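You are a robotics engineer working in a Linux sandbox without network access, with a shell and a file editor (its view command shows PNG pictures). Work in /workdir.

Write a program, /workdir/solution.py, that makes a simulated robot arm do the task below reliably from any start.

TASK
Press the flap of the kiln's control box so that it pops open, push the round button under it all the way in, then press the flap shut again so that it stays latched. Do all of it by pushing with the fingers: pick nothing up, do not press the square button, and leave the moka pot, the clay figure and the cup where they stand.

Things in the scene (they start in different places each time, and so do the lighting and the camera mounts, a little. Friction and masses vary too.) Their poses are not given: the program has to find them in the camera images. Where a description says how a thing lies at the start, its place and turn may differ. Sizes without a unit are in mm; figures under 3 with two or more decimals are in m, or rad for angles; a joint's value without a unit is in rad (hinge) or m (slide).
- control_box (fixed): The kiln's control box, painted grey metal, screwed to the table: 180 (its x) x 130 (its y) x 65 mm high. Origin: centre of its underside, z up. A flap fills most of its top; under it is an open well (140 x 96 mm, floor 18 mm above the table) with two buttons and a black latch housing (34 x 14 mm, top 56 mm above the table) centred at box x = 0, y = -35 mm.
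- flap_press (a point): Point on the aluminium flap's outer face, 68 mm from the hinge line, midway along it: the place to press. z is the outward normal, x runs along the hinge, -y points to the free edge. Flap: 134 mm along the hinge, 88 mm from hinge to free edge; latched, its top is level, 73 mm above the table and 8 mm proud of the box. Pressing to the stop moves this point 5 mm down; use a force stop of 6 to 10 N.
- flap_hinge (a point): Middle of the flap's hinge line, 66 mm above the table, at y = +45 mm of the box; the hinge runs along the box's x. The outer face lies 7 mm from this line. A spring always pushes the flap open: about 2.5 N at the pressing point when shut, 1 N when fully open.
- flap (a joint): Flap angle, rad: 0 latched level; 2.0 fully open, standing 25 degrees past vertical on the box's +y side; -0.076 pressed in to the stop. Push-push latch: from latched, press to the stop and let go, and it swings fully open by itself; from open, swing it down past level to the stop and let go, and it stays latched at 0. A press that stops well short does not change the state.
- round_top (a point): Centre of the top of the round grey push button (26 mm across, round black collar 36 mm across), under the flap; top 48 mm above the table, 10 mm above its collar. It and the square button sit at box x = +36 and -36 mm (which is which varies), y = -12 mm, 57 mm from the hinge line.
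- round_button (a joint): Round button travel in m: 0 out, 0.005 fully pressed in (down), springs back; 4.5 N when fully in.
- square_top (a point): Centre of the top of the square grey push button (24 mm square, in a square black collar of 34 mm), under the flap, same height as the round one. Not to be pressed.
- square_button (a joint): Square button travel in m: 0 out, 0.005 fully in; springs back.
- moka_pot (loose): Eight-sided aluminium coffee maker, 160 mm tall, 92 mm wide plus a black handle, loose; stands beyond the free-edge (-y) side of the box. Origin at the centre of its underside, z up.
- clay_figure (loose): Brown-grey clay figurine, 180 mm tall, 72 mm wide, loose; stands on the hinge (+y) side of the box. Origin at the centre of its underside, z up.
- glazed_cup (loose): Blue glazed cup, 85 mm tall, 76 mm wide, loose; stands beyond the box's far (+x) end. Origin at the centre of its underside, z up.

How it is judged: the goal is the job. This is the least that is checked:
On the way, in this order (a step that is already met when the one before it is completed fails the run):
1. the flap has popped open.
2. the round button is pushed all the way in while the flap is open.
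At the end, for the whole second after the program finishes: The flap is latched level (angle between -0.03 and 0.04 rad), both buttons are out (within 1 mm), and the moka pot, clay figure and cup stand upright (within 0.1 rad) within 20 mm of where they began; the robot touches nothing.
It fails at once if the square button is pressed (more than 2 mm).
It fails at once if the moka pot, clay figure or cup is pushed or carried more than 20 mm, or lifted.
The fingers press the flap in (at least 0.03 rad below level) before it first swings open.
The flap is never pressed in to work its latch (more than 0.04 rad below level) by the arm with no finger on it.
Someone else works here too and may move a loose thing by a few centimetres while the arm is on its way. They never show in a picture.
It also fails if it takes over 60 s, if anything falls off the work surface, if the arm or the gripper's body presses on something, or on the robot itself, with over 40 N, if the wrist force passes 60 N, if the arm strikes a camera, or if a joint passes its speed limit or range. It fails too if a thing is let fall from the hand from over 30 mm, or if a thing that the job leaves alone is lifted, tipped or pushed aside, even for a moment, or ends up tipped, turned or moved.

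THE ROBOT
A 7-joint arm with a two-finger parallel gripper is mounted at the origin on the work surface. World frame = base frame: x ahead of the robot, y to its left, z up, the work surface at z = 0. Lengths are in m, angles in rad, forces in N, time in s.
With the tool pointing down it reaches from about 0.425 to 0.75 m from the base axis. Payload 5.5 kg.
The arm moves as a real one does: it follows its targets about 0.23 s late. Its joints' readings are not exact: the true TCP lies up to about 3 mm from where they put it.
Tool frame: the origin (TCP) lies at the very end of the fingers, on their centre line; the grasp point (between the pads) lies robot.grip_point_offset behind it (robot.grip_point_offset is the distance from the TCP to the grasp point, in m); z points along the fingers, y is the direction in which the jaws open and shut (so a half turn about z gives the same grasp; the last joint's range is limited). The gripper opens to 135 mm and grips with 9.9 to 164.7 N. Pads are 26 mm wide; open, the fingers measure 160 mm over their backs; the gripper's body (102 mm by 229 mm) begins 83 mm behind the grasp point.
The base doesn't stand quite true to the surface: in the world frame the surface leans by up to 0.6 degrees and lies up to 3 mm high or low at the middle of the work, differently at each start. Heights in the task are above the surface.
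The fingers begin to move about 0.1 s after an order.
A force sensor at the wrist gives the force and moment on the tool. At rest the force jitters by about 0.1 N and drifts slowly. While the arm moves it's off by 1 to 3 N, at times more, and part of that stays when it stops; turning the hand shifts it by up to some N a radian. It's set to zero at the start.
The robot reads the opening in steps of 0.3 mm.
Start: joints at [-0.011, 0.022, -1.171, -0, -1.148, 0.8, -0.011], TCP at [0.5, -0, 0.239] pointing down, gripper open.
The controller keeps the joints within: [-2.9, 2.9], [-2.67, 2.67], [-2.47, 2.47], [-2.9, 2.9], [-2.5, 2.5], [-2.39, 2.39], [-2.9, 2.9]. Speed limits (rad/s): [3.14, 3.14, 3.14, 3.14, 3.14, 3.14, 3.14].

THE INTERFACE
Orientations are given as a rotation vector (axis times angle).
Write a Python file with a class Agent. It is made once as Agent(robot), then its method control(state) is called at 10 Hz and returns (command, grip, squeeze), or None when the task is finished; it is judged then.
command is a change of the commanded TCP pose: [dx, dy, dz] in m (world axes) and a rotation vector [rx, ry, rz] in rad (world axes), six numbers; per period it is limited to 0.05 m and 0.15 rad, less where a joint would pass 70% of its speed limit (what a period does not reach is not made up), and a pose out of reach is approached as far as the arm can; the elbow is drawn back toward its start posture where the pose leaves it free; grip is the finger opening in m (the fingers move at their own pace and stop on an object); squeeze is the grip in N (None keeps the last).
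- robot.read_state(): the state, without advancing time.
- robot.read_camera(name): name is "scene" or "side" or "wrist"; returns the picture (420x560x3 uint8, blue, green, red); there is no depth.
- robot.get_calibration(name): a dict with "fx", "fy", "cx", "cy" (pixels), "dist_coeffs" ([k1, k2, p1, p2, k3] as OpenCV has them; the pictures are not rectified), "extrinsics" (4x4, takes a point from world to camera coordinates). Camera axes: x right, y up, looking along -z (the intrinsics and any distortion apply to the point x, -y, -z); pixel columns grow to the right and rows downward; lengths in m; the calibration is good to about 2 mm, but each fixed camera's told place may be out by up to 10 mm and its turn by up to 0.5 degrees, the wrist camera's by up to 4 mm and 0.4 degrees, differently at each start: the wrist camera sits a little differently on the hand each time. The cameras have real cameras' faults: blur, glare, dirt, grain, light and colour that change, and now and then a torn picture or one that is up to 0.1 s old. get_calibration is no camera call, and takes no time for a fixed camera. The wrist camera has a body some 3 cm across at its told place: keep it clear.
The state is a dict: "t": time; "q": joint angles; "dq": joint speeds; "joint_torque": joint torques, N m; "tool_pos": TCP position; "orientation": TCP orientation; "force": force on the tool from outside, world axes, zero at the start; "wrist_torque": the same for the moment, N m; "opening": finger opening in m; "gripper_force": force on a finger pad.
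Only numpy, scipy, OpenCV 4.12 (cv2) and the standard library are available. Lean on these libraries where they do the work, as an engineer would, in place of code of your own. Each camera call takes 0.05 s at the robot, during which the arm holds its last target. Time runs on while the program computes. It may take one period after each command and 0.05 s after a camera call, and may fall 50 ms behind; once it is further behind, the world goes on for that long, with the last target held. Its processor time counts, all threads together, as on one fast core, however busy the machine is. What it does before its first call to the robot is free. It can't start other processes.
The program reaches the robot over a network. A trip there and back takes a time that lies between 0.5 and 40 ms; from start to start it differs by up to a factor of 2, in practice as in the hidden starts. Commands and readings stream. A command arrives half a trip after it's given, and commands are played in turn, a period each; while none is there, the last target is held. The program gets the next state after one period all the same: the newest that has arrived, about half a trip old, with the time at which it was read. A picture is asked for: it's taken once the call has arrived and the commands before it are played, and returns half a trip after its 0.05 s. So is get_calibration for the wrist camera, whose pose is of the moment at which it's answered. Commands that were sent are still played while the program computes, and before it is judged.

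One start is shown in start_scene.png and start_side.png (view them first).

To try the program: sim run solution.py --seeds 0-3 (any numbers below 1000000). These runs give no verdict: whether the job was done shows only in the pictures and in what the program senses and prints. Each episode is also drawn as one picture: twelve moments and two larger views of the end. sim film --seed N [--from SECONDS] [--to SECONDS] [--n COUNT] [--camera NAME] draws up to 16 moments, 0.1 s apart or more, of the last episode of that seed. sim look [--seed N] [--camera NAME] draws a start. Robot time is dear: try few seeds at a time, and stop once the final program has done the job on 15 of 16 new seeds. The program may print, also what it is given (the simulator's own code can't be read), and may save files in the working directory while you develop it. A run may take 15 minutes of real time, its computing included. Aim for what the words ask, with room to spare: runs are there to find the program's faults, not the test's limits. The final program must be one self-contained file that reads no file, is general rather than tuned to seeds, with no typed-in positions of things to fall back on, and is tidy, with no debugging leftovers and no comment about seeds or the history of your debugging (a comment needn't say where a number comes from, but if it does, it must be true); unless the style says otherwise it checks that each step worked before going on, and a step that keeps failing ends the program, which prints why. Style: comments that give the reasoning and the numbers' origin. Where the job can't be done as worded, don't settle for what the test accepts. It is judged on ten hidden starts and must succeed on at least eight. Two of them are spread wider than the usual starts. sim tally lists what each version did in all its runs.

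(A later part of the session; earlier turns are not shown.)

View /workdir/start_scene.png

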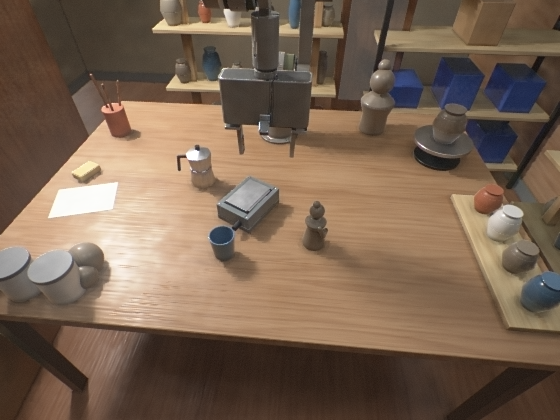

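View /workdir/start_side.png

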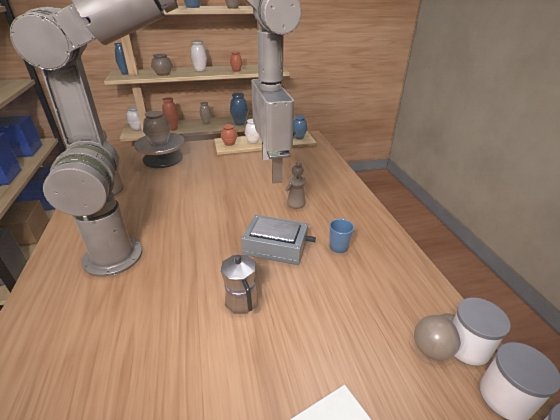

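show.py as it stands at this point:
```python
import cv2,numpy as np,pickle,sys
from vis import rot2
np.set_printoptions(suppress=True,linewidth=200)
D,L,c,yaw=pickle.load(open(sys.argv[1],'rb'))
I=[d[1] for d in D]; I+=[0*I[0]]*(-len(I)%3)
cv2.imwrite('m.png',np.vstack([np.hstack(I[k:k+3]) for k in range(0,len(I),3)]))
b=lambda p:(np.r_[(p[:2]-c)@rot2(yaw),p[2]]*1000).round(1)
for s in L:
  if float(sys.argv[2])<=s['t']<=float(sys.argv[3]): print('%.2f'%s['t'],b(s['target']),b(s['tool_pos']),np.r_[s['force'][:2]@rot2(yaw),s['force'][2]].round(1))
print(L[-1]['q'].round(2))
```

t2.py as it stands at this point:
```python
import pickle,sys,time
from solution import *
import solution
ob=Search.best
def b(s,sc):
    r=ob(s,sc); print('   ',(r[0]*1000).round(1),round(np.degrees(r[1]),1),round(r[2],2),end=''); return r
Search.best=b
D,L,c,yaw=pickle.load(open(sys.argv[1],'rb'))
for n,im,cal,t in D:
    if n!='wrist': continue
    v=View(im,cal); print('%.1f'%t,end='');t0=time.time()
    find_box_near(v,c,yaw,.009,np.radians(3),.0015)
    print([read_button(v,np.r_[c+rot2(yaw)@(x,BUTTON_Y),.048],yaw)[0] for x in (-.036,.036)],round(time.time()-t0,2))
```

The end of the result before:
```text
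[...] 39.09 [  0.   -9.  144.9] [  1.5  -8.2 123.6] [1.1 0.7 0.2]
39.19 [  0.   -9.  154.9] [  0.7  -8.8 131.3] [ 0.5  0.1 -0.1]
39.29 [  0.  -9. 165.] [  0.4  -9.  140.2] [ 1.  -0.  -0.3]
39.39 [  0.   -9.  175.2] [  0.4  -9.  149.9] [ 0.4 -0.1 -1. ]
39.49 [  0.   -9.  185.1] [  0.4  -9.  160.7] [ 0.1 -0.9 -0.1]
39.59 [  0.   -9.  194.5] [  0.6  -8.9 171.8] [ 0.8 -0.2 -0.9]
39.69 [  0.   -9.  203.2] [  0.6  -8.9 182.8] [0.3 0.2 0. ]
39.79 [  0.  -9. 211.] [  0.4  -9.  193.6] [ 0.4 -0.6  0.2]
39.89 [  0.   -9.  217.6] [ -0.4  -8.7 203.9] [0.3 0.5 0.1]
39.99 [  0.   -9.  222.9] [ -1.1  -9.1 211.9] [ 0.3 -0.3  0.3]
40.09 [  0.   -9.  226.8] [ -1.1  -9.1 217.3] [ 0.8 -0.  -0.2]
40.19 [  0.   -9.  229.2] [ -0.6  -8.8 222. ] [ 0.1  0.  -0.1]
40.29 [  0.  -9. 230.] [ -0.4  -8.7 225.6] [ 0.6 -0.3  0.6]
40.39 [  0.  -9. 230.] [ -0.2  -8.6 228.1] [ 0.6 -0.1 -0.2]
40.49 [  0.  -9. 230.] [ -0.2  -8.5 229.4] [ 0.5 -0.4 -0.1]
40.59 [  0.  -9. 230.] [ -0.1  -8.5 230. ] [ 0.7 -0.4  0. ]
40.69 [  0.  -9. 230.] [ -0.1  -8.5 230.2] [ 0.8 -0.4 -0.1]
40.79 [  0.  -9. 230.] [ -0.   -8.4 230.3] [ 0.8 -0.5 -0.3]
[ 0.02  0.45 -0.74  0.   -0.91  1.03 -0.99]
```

```bash
cd /workdir; sim run dev.py --seeds 20-22; python3 -c "
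import cv2,numpy as np
a=cv2.imread('pics/film_5_13.png')
cv2.imwrite('m.png',np.hstack([cv2.resize(a[800:1060,180:440],(780,780),interpolation=cv2.INTER_CUBIC),cv2.resize(a[840:960,870:990],(780,780),interpolation=cv2.INTER_CUBIC)]))"
```

View /workdir/m.png

```text
seed 20: ran (39.31 s, 0.56 s of it while the program computed)
  peaks (forces smoothed over 0.04 s; joint_speed as a share of its limit): {'wrist_N': 10.48, 'joint_speed': 0.4}
  printed:
    Done: flap opened, round button pushed in, flap latched again.
    data/run_42421952.pkl
seed 21: ran (38.23 s, 0.55 s of it while the program computed)
  peaks (forces smoothed over 0.04 s; joint_speed as a share of its limit): {'wrist_N': 12.2, 'joint_speed': 0.38}
  printed:
    Done: flap opened, round button pushed in, flap latched again.
    data/run_52411482.pkl
seed 22: ran (39.75 s, 0.82 s of it while the program computed)
  peaks (forces smoothed over 0.04 s; joint_speed as a share of its limit): {'wrist_N': 11.61, 'joint_speed': 0.39}
  printed:
    Done: flap opened, round button pushed in, flap latched again.
    data/run_84991636.pkl
seed 20 drawn, picture: /workdir/pics/film_8_20.png
seed 21 drawn, picture: /workdir/pics/film_8_21.png
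seed 22 drawn, picture: /workdir/pics/film_8_22.png
3 run
```

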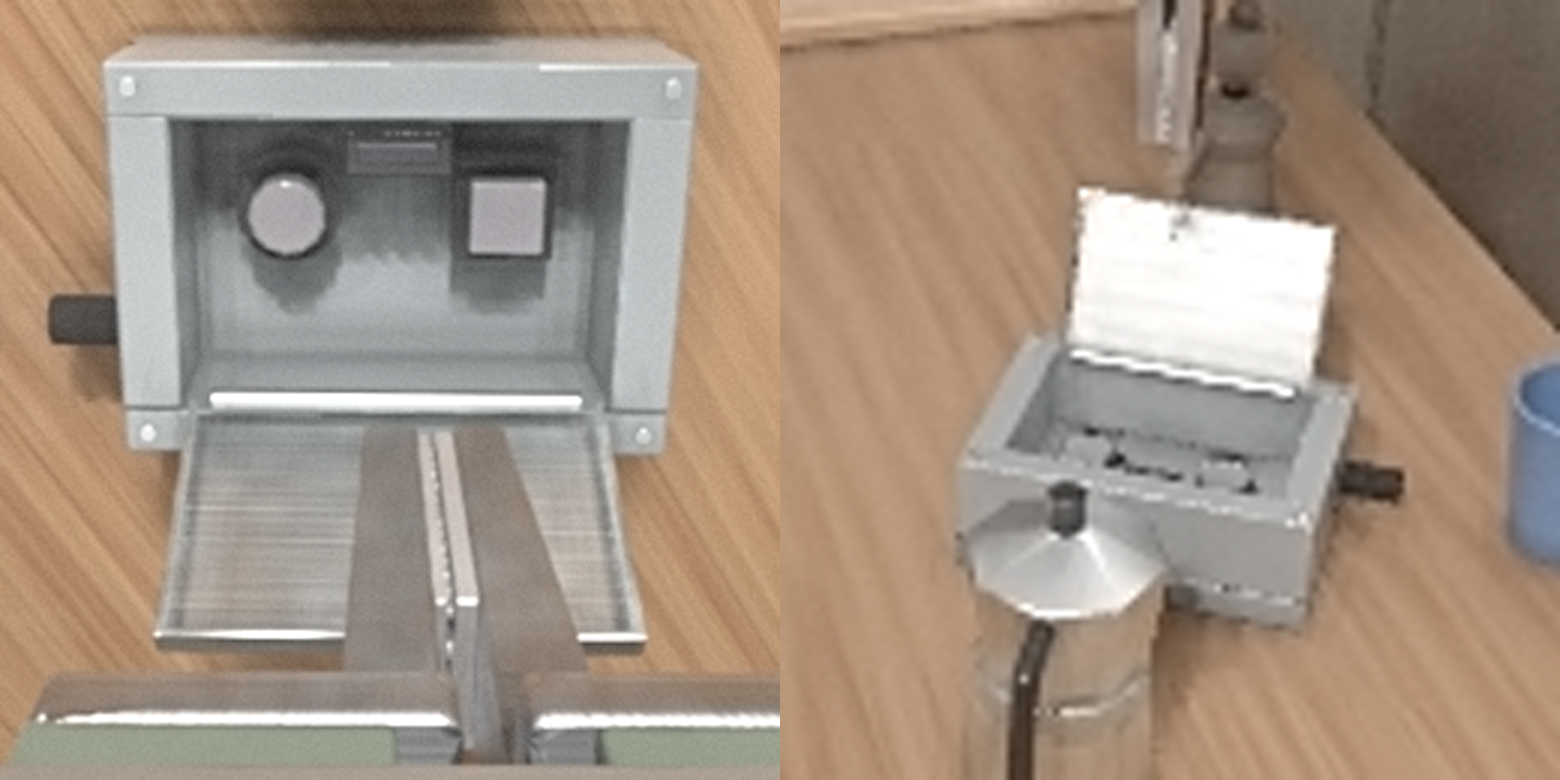

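```bash
cd /workdir; python3 show.py data/run_86104650.pkl 10.3 13.3; python3 show.py data/run_42421952.pkl 10.3 13.3; sim film --seed 13 --from 29.3 --to 32.3 --camera wrist --n 16;  sim film --seed 13 --from 11.8 --to 13.3 --camera wrist --n 16; sim film --seed 20 --from 28 --to 31 --camera wrist --n 16
```

```text
10.32 [  0.  -23.   66.5] [  0.1 -23.6  67.3] [ 2.2 -3.6  3.1]
10.42 [  0.  -23.   66.4] [  0.1 -23.6  67.2] [ 2.  -3.3  3.2]
10.52 [  0.  -23.   66.3] [  0.1 -23.6  67. ] [ 0.4 -3.4  3.4]
10.62 [  0.  -23.   66.2] [  0.1 -23.6  66.9] [ 0.3 -3.6  3.2]
10.72 [  0. -23.  66.] [  0.1 -23.6  66.8] [ 0.6 -3.5  2.9]
10.82 [  0.  -23.   65.9] [  0.1 -23.6  66.7] [ 0.5 -3.5  3. ]
10.92 [  0.  -23.   65.8] [  0.4 -23.4  66.6] [-1.4 -2.4  3.3]
11.02 [  0.  -23.   65.7] [  0.4 -23.4  66.4] [-1.7 -2.5  3.1]
11.12 [  0.  -23.   65.6] [  0.4 -23.4  66.4] [-2.1 -2.8  4.1]
11.22 [  0.  -23.   65.4] [  0.4 -23.4  66.3] [-2.6 -3.   5.2]
11.32 [  0.  -23.   65.3] [  0.4 -23.4  66.3] [-2.9 -3.4  6.2]
11.42 [  0.  -23.   65.2] [  0.4 -23.4  66.3] [-3.1 -3.5  7.1]
11.52 [  0.  -23.   65.1] [  0.4 -23.3  66.3] [-3.5 -3.7  8. ]
11.62 [  0.  -23.   65.1] [  0.4 -23.4  66.2] [-3.9 -3.9  9.2]
11.72 [  0.  -23.   65.1] [  0.4 -23.3  66.2] [-4.  -3.8  9.8]
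11.82 [  0.  -23.   65.1] [  0.4 -23.3  66.2] [-4.  -4.2  9.8]
11.92 [  0.  -23.   65.8] [  0.4 -23.3  66.2] [-4.1 -4.2  9.8]
12.02 [  0.  -23.   67.9] [  0.4 -23.3  66.2] [-4.2 -4.2  9.9]
12.12 [  0. -23.  71.] [  0.4 -23.3  66.2] [-4.  -4.   9.9]
12.22 [  0.  -23.   74.7] [  0.4 -23.3  66.2] [-4.1 -4.2  9.8]
12.32 [  0.  -23.   78.4] [  0.4 -23.3  66.3] [-4.8 -4.6  6.7]
12.42 [  0.  -23.   81.6] [  2.  -22.3  68.3] [-0.3 -0.4  1.7]
12.52 [  0.  -23.   83.7] [  2.5 -22.   72.4] [0.8 1.1 1.3]
12.62 [  0.  -23.   84.4] [  2.  -22.3  76.1] [1.4 0.7 1. ]
12.72 [  0.  -24.7  85. ] [  1.  -22.9  78.5] [1.2 0.7 0.4]
12.82 [  0.  -29.6  86.8] [  0.6 -23.4  81.2] [0.7 1.5 0.9]
12.92 [  0.  -36.9  89.4] [  0.9 -25.2  84.1] [0.3 1.2 0.4]
13.02 [ -0.  -45.5  92.4] [  2.1 -28.2  88.8] [0.4 0.4 0.8]
13.12 [ -0.  -54.1  95.5] [  2.1 -34.2  92.5] [1.7 0.5 1.4]
13.22 [ -0.  -61.4  98.1] [  0.4 -42.9  94.4] [0.7 0.3 0.9]
[ 0.02  0.45 -0.74  0.   -0.91  1.03 -0.99]
10.30 [ -0.  -23.   68.7] [  0.6 -23.4  69.5] [ 0.8 -4.7  3.1]
10.40 [ -0.  -23.   68.5] [  0.6 -23.4  69.4] [ 0.8 -4.6  3.2]
10.50 [ -0.  -23.   68.4] [  0.5 -23.4  69.3] [ 1.  -4.2  3.2]
10.60 [ -0.  -23.   68.3] [  0.5 -23.4  69.2] [ 1.1 -4.3  2.9]
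10.70 [ -0.  -23.   68.2] [  0.5 -23.4  69.1] [ 1.2 -4.3  3. ]
10.80 [ -0.  -23.   68.1] [  0.5 -23.4  69. ] [ 1.1 -4.4  4.2]
10.90 [ -0.  -23.   67.9] [  0.5 -23.4  69. ] [ 1.  -4.7  5.2]
11.00 [ -0.  -23.   67.8] [  0.5 -23.4  68.9] [ 0.9 -4.9  6.5]
11.10 [ -0.  -23.   67.7] [  0.5 -23.4  68.9] [ 0.5 -5.1  7.6]
11.20 [ -0.  -23.   67.7] [  0.6 -23.4  68.9] [ 0.2 -5.   8.8]
11.30 [ -0.  -23.   67.7] [  0.6 -23.4  68.9] [ 0.  -5.2  9.4]
11.40 [ -0.  -23.   67.7] [  0.6 -23.4  68.9] [-0.  -5.2  9.7]
11.50 [ -0.  -23.   68.4] [  0.6 -23.4  68.9] [-0.1 -5.1  9.7]
11.60 [ -0.  -23.   70.5] [  0.6 -23.4  68.9] [-0.2 -5.1  9.7]
11.70 [ -0.  -23.   73.7] [  0.6 -23.4  68.9] [ 0.  -5.3  9.8]
11.80 [ -0.  -23.   77.4] [  0.6 -23.4  68.9] [-0.1 -5.   9.8]
11.90 [ -0.  -23.   81.1] [  0.6 -23.4  68.9] [-0.9 -5.2  7.7]
12.00 [ -0.  -23.   84.2] [  1.  -23.2  70.3] [-2.1 -1.1  1.1]
12.10 [ -0.  -23.   86.3] [  1.2 -23.2  74.3] [-0.4 -0.2  1.5]
12.20 [ -0.  -23.   87.1] [  0.9 -23.2  78. ] [ 0.1 -0.4  1.2]
12.30 [ -0.  -24.7  87.7] [  0.3 -23.3  81. ] [-0.1 -0.8  0.8]
12.40 [ -0.  -29.6  89.4] [  0.2 -23.4  84. ] [-0.5 -0.4  1. ]
12.50 [ -0.  -36.9  92. ] [  0.2 -24.6  86.3] [-0.7  0.1  0.4]
12.60 [  0.  -45.5  95.1] [  0.2 -28.6  88.7] [-0.9 -0.2  0.7]
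12.70 [  0.  -54.1  98.1] [  0.3 -34.7  91.4] [-0.2 -0.5  0.1]
12.80 [  0.  -61.4 100.7] [  0.3 -42.3  94.3] [-0.6 -0.8  0.4]
12.90 [  0.  -66.3 102.5] [  0.2 -50.2  97.1] [-0.7 -2.1  0.3]
13.00 [  0.  -68.  103.1] [  0.1 -57.3  99.5] [-0.8 -1.7  0.3]
13.10 [  0.  -68.  103.1] [  0.4 -62.4 101.8] [-1.1 -1.6  0.5]
13.20 [  0.  -68.  103.1] [  0.4 -65.4 102.9] [-0.8 -1.9 -0. ]
13.30 [  0.  -68.  103.1] [  0.3 -66.7 103.3] [-0.5 -1.4 -0. ]
[-0.14  0.33 -1.11  0.   -0.97  0.73 -1.31]
picture: /workdir/pics/part_2_13.png
picture: /workdir/pics/part_3_13.png
picture: /workdir/pics/part_4_20.png
```

View /workdir/pics/part_2_13.png

```bash
cd /workdir; python3 -c "
import cv2,numpy as np
rows=[]
for f,ks in (('part_3_13',range(6,16)),('part_2_13',range(0,10)),('part_4_20',range(6,16))):
    a=cv2.imread(f'pics/{f}.png'); print(a.shape); h,w=a.shape[0]//4,a.shape[1]//4
    T=[cv2.resize(a[k//4*h:,k%4*w:][85:150,120:200],(320,260),interpolation=cv2.INTER_CUBIC) for k in ks]
    rows+=[np.hstack(T[:5]),np.hstack(T[5:])]
cv2.imwrite('m.png',np.vstack(rows))"
```

View /workdir/m.png

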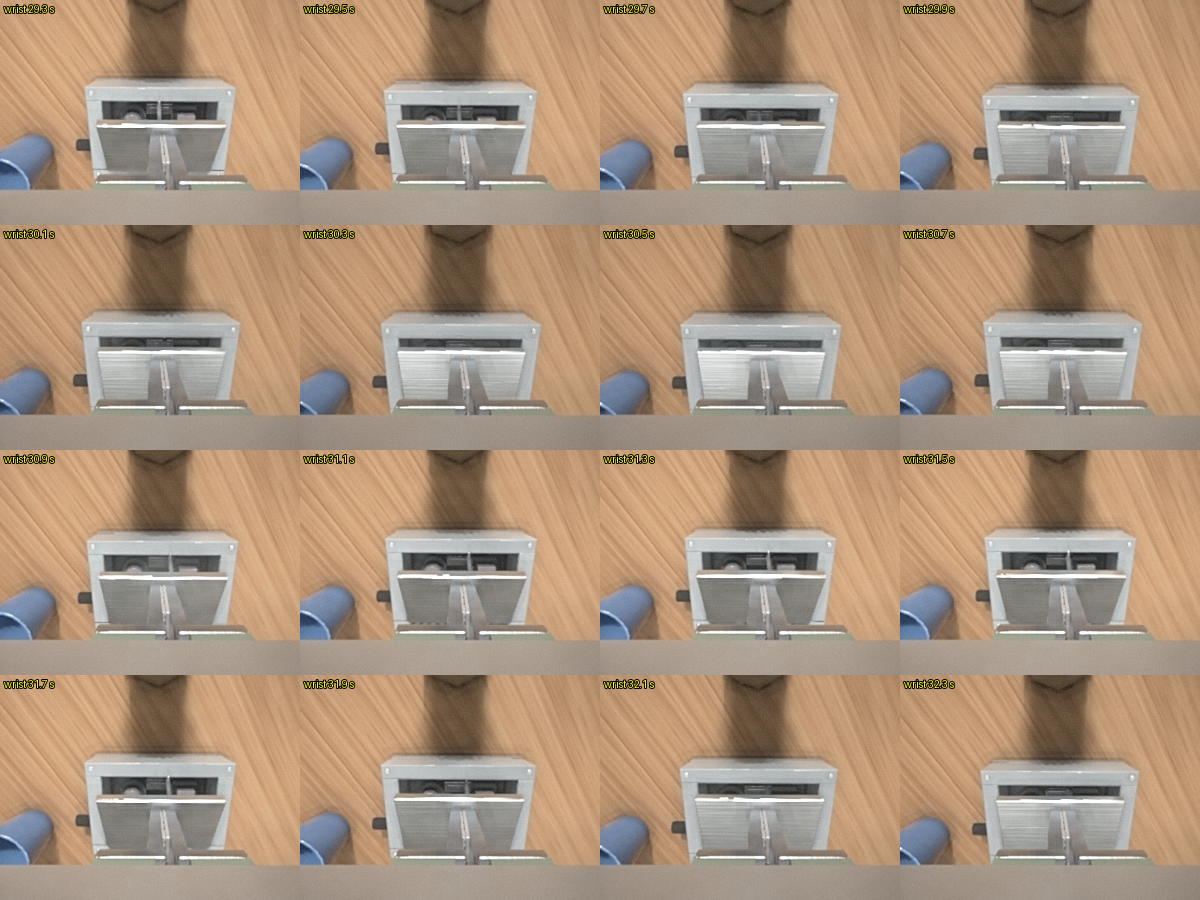

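```text
(900, 1200, 3)
(900, 1200, 3)
(900, 1200, 3)
```

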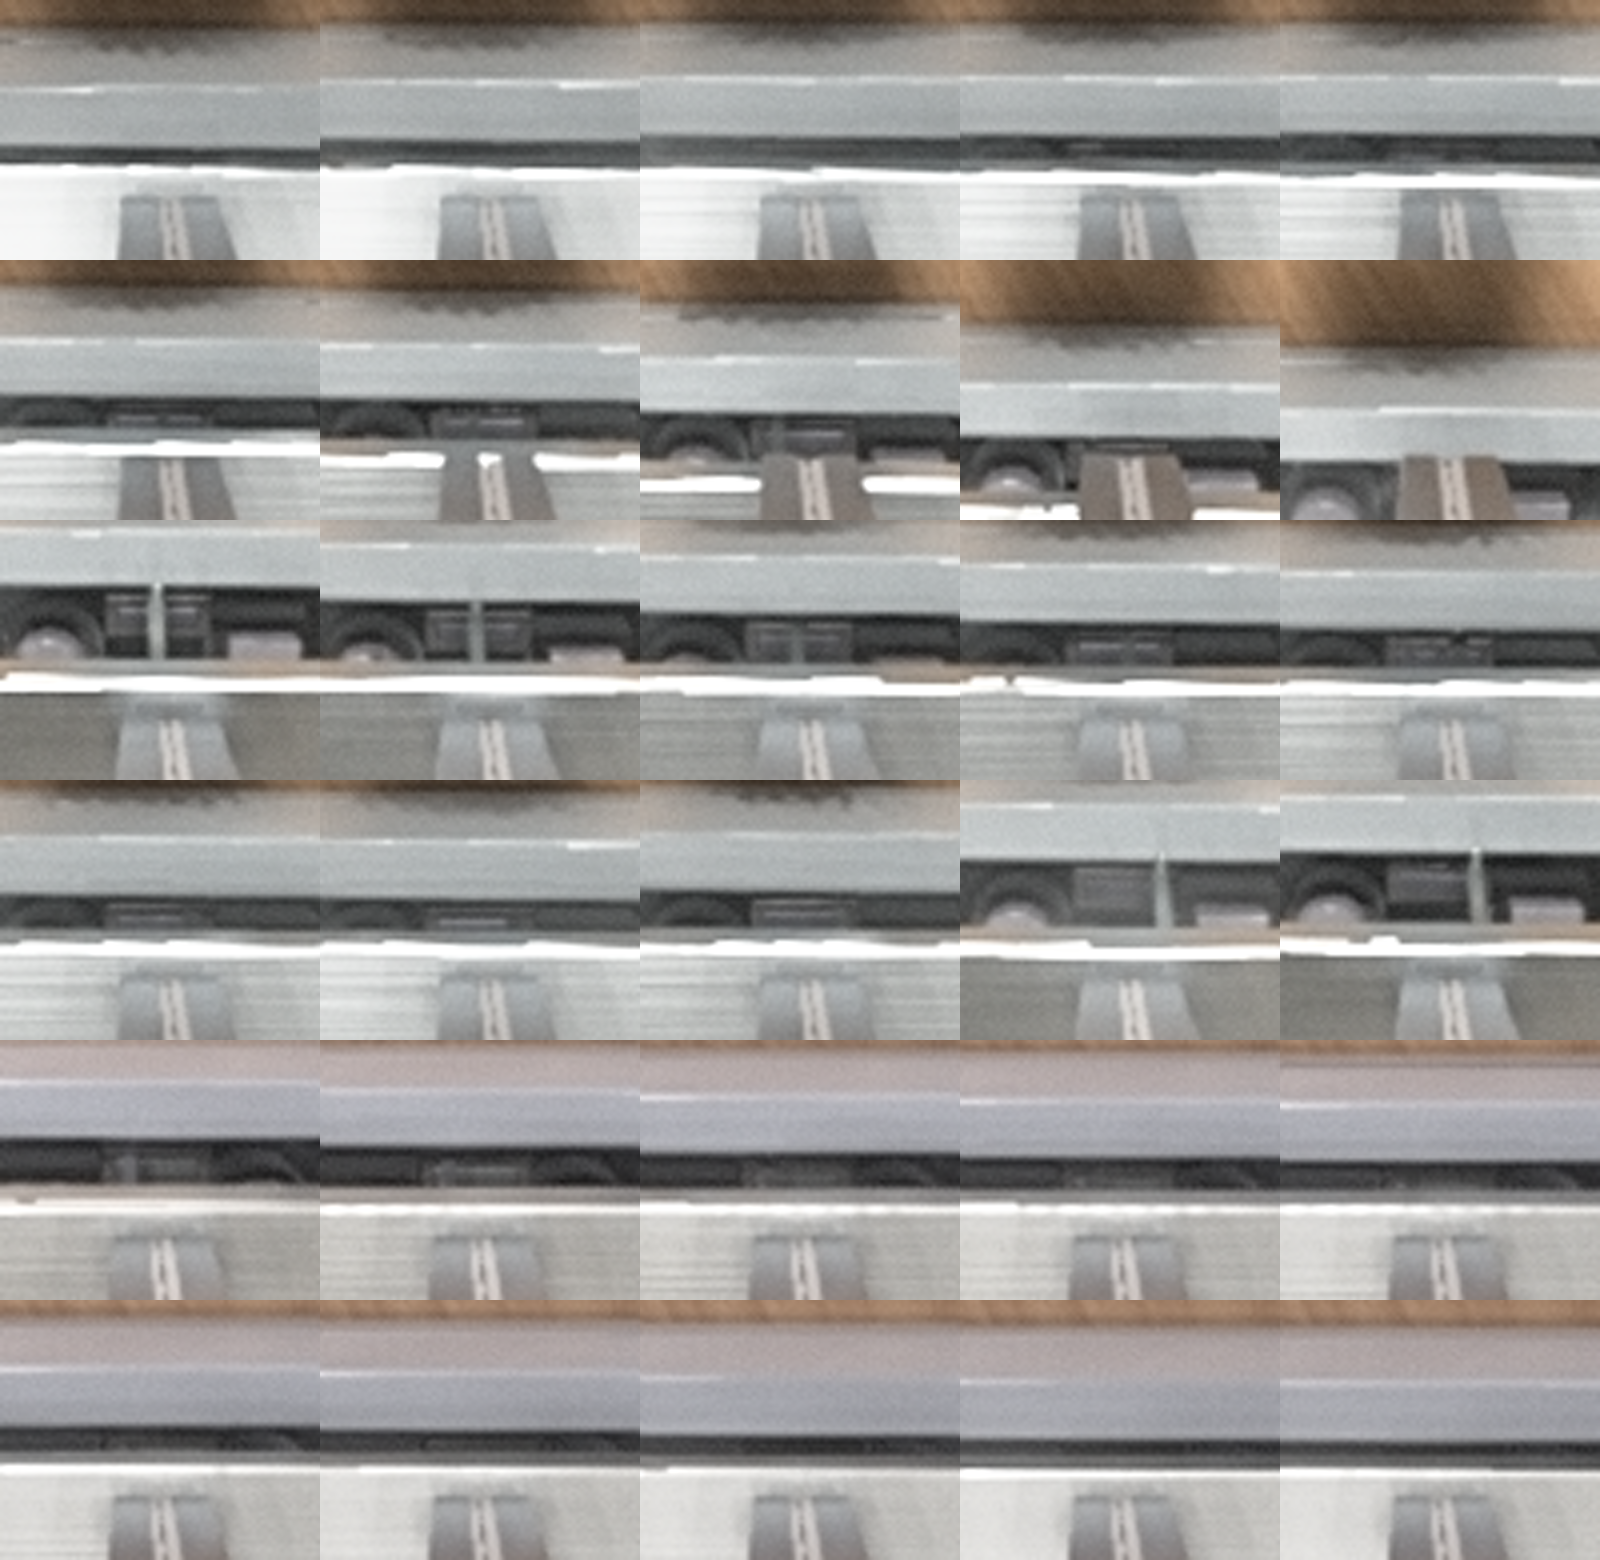

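```bash
cd /workdir; cat > strip.py <<'E'
import cv2,numpy as np,subprocess,sys
seed,cam=sys.argv[1:3]; x0,y0,x1,y1=map(float,sys.argv[3].split(','))
T=[]
for t in sys.argv[4:]:
    p=subprocess.check_output(f'sim film --seed {seed} --from {t} --to {float(t)+.1} --n 1 --camera {cam}',shell=True,text=True).split()[-1]
    a=cv2.imread(p); h=a.shape[0]; w=h*4//3
    c=cv2.resize(a[int(y0*h):int(y1*h),int(x0*w):int(x1*w)],(400,400),interpolation=cv2.INTER_CUBIC); cv2.putText(c,t,(5,20),0,.7,(0,255,255),2); T.append(c)
print(a.shape)
T+=[0*T[0]]*(-len(T)%4)
cv2.imwrite('m.png',np.vstack([np.hstack(T[k:k+4]) for k in range(0,len(T),4)]))
E
python3 strip.py 13 side 0.5,0.39,0.62,0.55 13.7 14 14.5 15.2 16 17 18 20 22 23 24.5 26.5; python3 show.py data/run_86104650.pkl 15 25 | awk 'NR%2==0' > o.txt;  python3 strip.py 13 side 0.5,0.39,0.62,0.55 13.7 14 14.5 15.2 16 17 18 20 22 23 24.5 26.5; cat o.txt; for f in 42421952 52411482 84991636; do python3 t2.py data/run_$f.pkl | grep round | head -1; done
```

View /workdir/m.png

```text
(450, 1200, 3)
(450, 1200, 3)
15.12 [  0.    3.  110.4] [  0.2   0.9 110.7] [ 0.7 -0.2 -0. ]
15.32 [  0.    3.  110.4] [  0.2   2.8 110.9] [ 0.7 -0.3  0.1]
15.69 [  3.4   1.5 107.3] [  0.2   3.3 110.9] [ 0.9 -0.4  0. ]
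15.89 [23.  -7.2 88.8] [  2.6   3.6 106.9] [-0.1  0.3  0.5]
16.09 [ 35.2 -12.5  77.4] [16.6 -5.  92.2] [ 0.9 -0.3  0. ]
16.29 [ 35.2 -12.5  77.4] [ 30.3 -11.1  80.9] [ 0.8 -0.7 -0.7]
16.49 [ 35.2 -12.5  77.4] [ 34.3 -12.2  78.5] [ 0.6 -0.  -0. ]
16.69 [ 35.2 -12.5  76.3] [ 35.1 -12.2  78.2] [ 0.7 -0.1  0.1]
16.89 [ 35.2 -12.5  68.5] [ 36.2 -11.6  77.8] [ 0.8 -0.2  0. ]
17.09 [ 35.2 -12.5  57.4] [ 38.  -10.6  73. ] [ 0.4 -0.1  0.4]
17.29 [ 35.2 -12.5  49.5] [ 36.2 -11.7  60.9] [ 0.8 -0.2  0.4]
17.49 [ 35.2 -12.5  48.4] [ 35.5 -12.1  52.4] [ 0.7 -0.3 -0.3]
17.69 [ 35.2 -12.5  48.4] [ 35.4 -12.1  49.6] [ 0.5 -0.3 -0. ]
17.89 [ 35.2 -12.5  48.4] [ 35.4 -12.1  49.1] [ 0.7 -0.4  0.1]
18.09 [ 35.2 -12.5  48.4] [ 35.5 -12.1  49. ] [ 0.5 -0.4  0.2]
18.29 [ 35.2 -12.5  47.9] [ 35.5 -12.1  49. ] [ 0.6 -0.3  0. ]
18.49 [ 35.2 -12.5  46.9] [ 35.8 -11.9  48.8] [ 0.7 -0.4 -0.1]
18.69 [ 35.2 -12.5  45.9] [ 35.5 -12.1  47.8] [ 0.9 -0.2 -0.2]
18.89 [ 35.2 -12.5  44.9] [ 35.7 -12.8  46.5] [ 0.6 -0.4  0.1]
19.09 [ 35.2 -12.5  43.9] [ 35.6 -12.9  45.5] [ 0.7 -1.   1.8]
19.29 [ 35.2 -12.5  42.9] [ 35.6 -12.9  44.7] [ 0.8 -0.8  2.4]
19.49 [ 35.2 -12.5  41.9] [ 35.5 -12.9  43.7] [ 0.9 -0.5  3. ]
19.69 [ 35.2 -12.5  40.9] [ 35.5 -12.9  42.7] [ 1.1 -0.6  3.3]
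19.89 [ 35.2 -12.5  40.7] [ 35.6 -12.9  41.7] [-0.5 -1.3  4. ]
20.09 [ 35.2 -12.5  40.4] [ 35.6 -12.9  41.3] [-0.8 -1.5  4.3]
20.29 [ 35.2 -12.5  40.2] [ 35.6 -12.9  41. ] [-1.  -1.5  4.3]
20.49 [ 35.2 -12.5  40. ] [ 35.6 -12.9  40.8] [-1.  -1.6  4.7]
20.69 [ 35.2 -12.5  39.7] [ 35.6 -12.9  40.5] [-1.6 -1.9  5.3]
20.89 [ 35.2 -12.5  39.5] [ 35.6 -12.9  40.5] [-2.1 -2.1  7. ]
21.09 [ 35.2 -12.5  39.4] [ 35.6 -12.9  40.5] [-2.5 -2.4  8.9]
21.29 [ 35.2 -12.5  39.4] [ 35.6 -12.9  40.4] [-2.9 -2.3  9.4]
21.49 [ 35.2 -12.5  44.9] [ 35.6 -12.9  40.5] [-2.8 -2.5  9.4]
21.69 [ 35.2 -12.5  58.4] [ 35.6 -12.8  40.5] [-3.6 -3.   6.3]
21.89 [ 35.2 -12.5  71.8] [ 36.6 -12.2  49.3] [ 1.3 -0.2  0.1]
22.09 [ 35.2 -12.5  77.4] [ 36.1 -12.6  65.7] [ 1.2 -0.2  0.6]
22.29 [ 35.2 -12.5  90.9] [ 36.  -12.6  76. ] [ 0.9 -0.3 -0.4]
22.49 [ 35.2 -12.5 123.4] [ 35.8 -12.8  90.5] [ 0.3  0.2 -0.9]
22.69 [ 35.2 -12.5 155.9] [ 36.1 -12.5 119.5] [ 0.9  0.6 -1.1]
22.89 [ 35.2 -12.5 169.4] [ 36.3 -12.4 150.2] [ 1.9 -0.6  1.2]
23.09 [ 32.4  -2.6 169.4] [ 35.5 -12.  167.4] [0.7 0.2 0.1]
23.29 [ 24.9  24.2 169.4] [ 33.1  -5.6 173. ] [ 0.7 -2.   0.2]
23.49 [ 15.1  59.2 169.4] [ 26.5  20.  171.2] [ 1.4 -0.4 -1. ]
23.69 [  6.1  91.3 169.4] [ 17.1  53.7 170.3] [ 1.1 -0.4 -0.7]
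23.89 [  0.7 110.4 169.4] [  8.2  85.3 170. ] [-0.4 -0.6 -0.2]
24.09 [  0.  113.  169.4] [  2.3 105.6 169.9] [ 0.8  0.6 -0.3]
24.29 [  0.  113.  169.4] [  0.5 111.9 169.9] [ 0.4  0.2 -0. ]
24.49 [  0.  113.  169.4] [  0.3 113.  170.1] [ 0.7 -0.7  0.2]
24.69 [  0.  113.  159.1] [  0.7 113.7 170.4] [ 1.  -0.5 -0.3]
24.89 [  0.  113.  135.9] [ -0.9 112.5 159.2] [ 0.9 -0.3  1.2]
[ 0.02  0.45 -0.74  0.   -0.91  1.03 -0.99]
14.9    [605.  -89.5] -23.0 0.68    [570.2 -81. ] -23.0 0.82    [570.2 -82. ] -23.0 0.49    [ 636.4 -109.1] -23.0 0.52    [ 636.4 -109.1] -23.0 0.73['round', 'square'] 0.08
15.1    [526. -58.] -13.0 0.67    [489.7 -55.6] -13.0 0.71    [489.7 -55.6] -13.0 0.44    [559.9 -71.8] -13.0 0.49    [559.9 -71.8] -13.0 0.67['round', 'square'] 0.08
16.4    [575.  -74.5] 14.5 0.6    [542.5 -92.4] 14.0 0.77    [542.5 -92.4] 14.0 0.44    [611.3 -74.9] 14.0 0.54    [611.3 -73.9] 14.0 0.72['round', 'square'] 0.09
```

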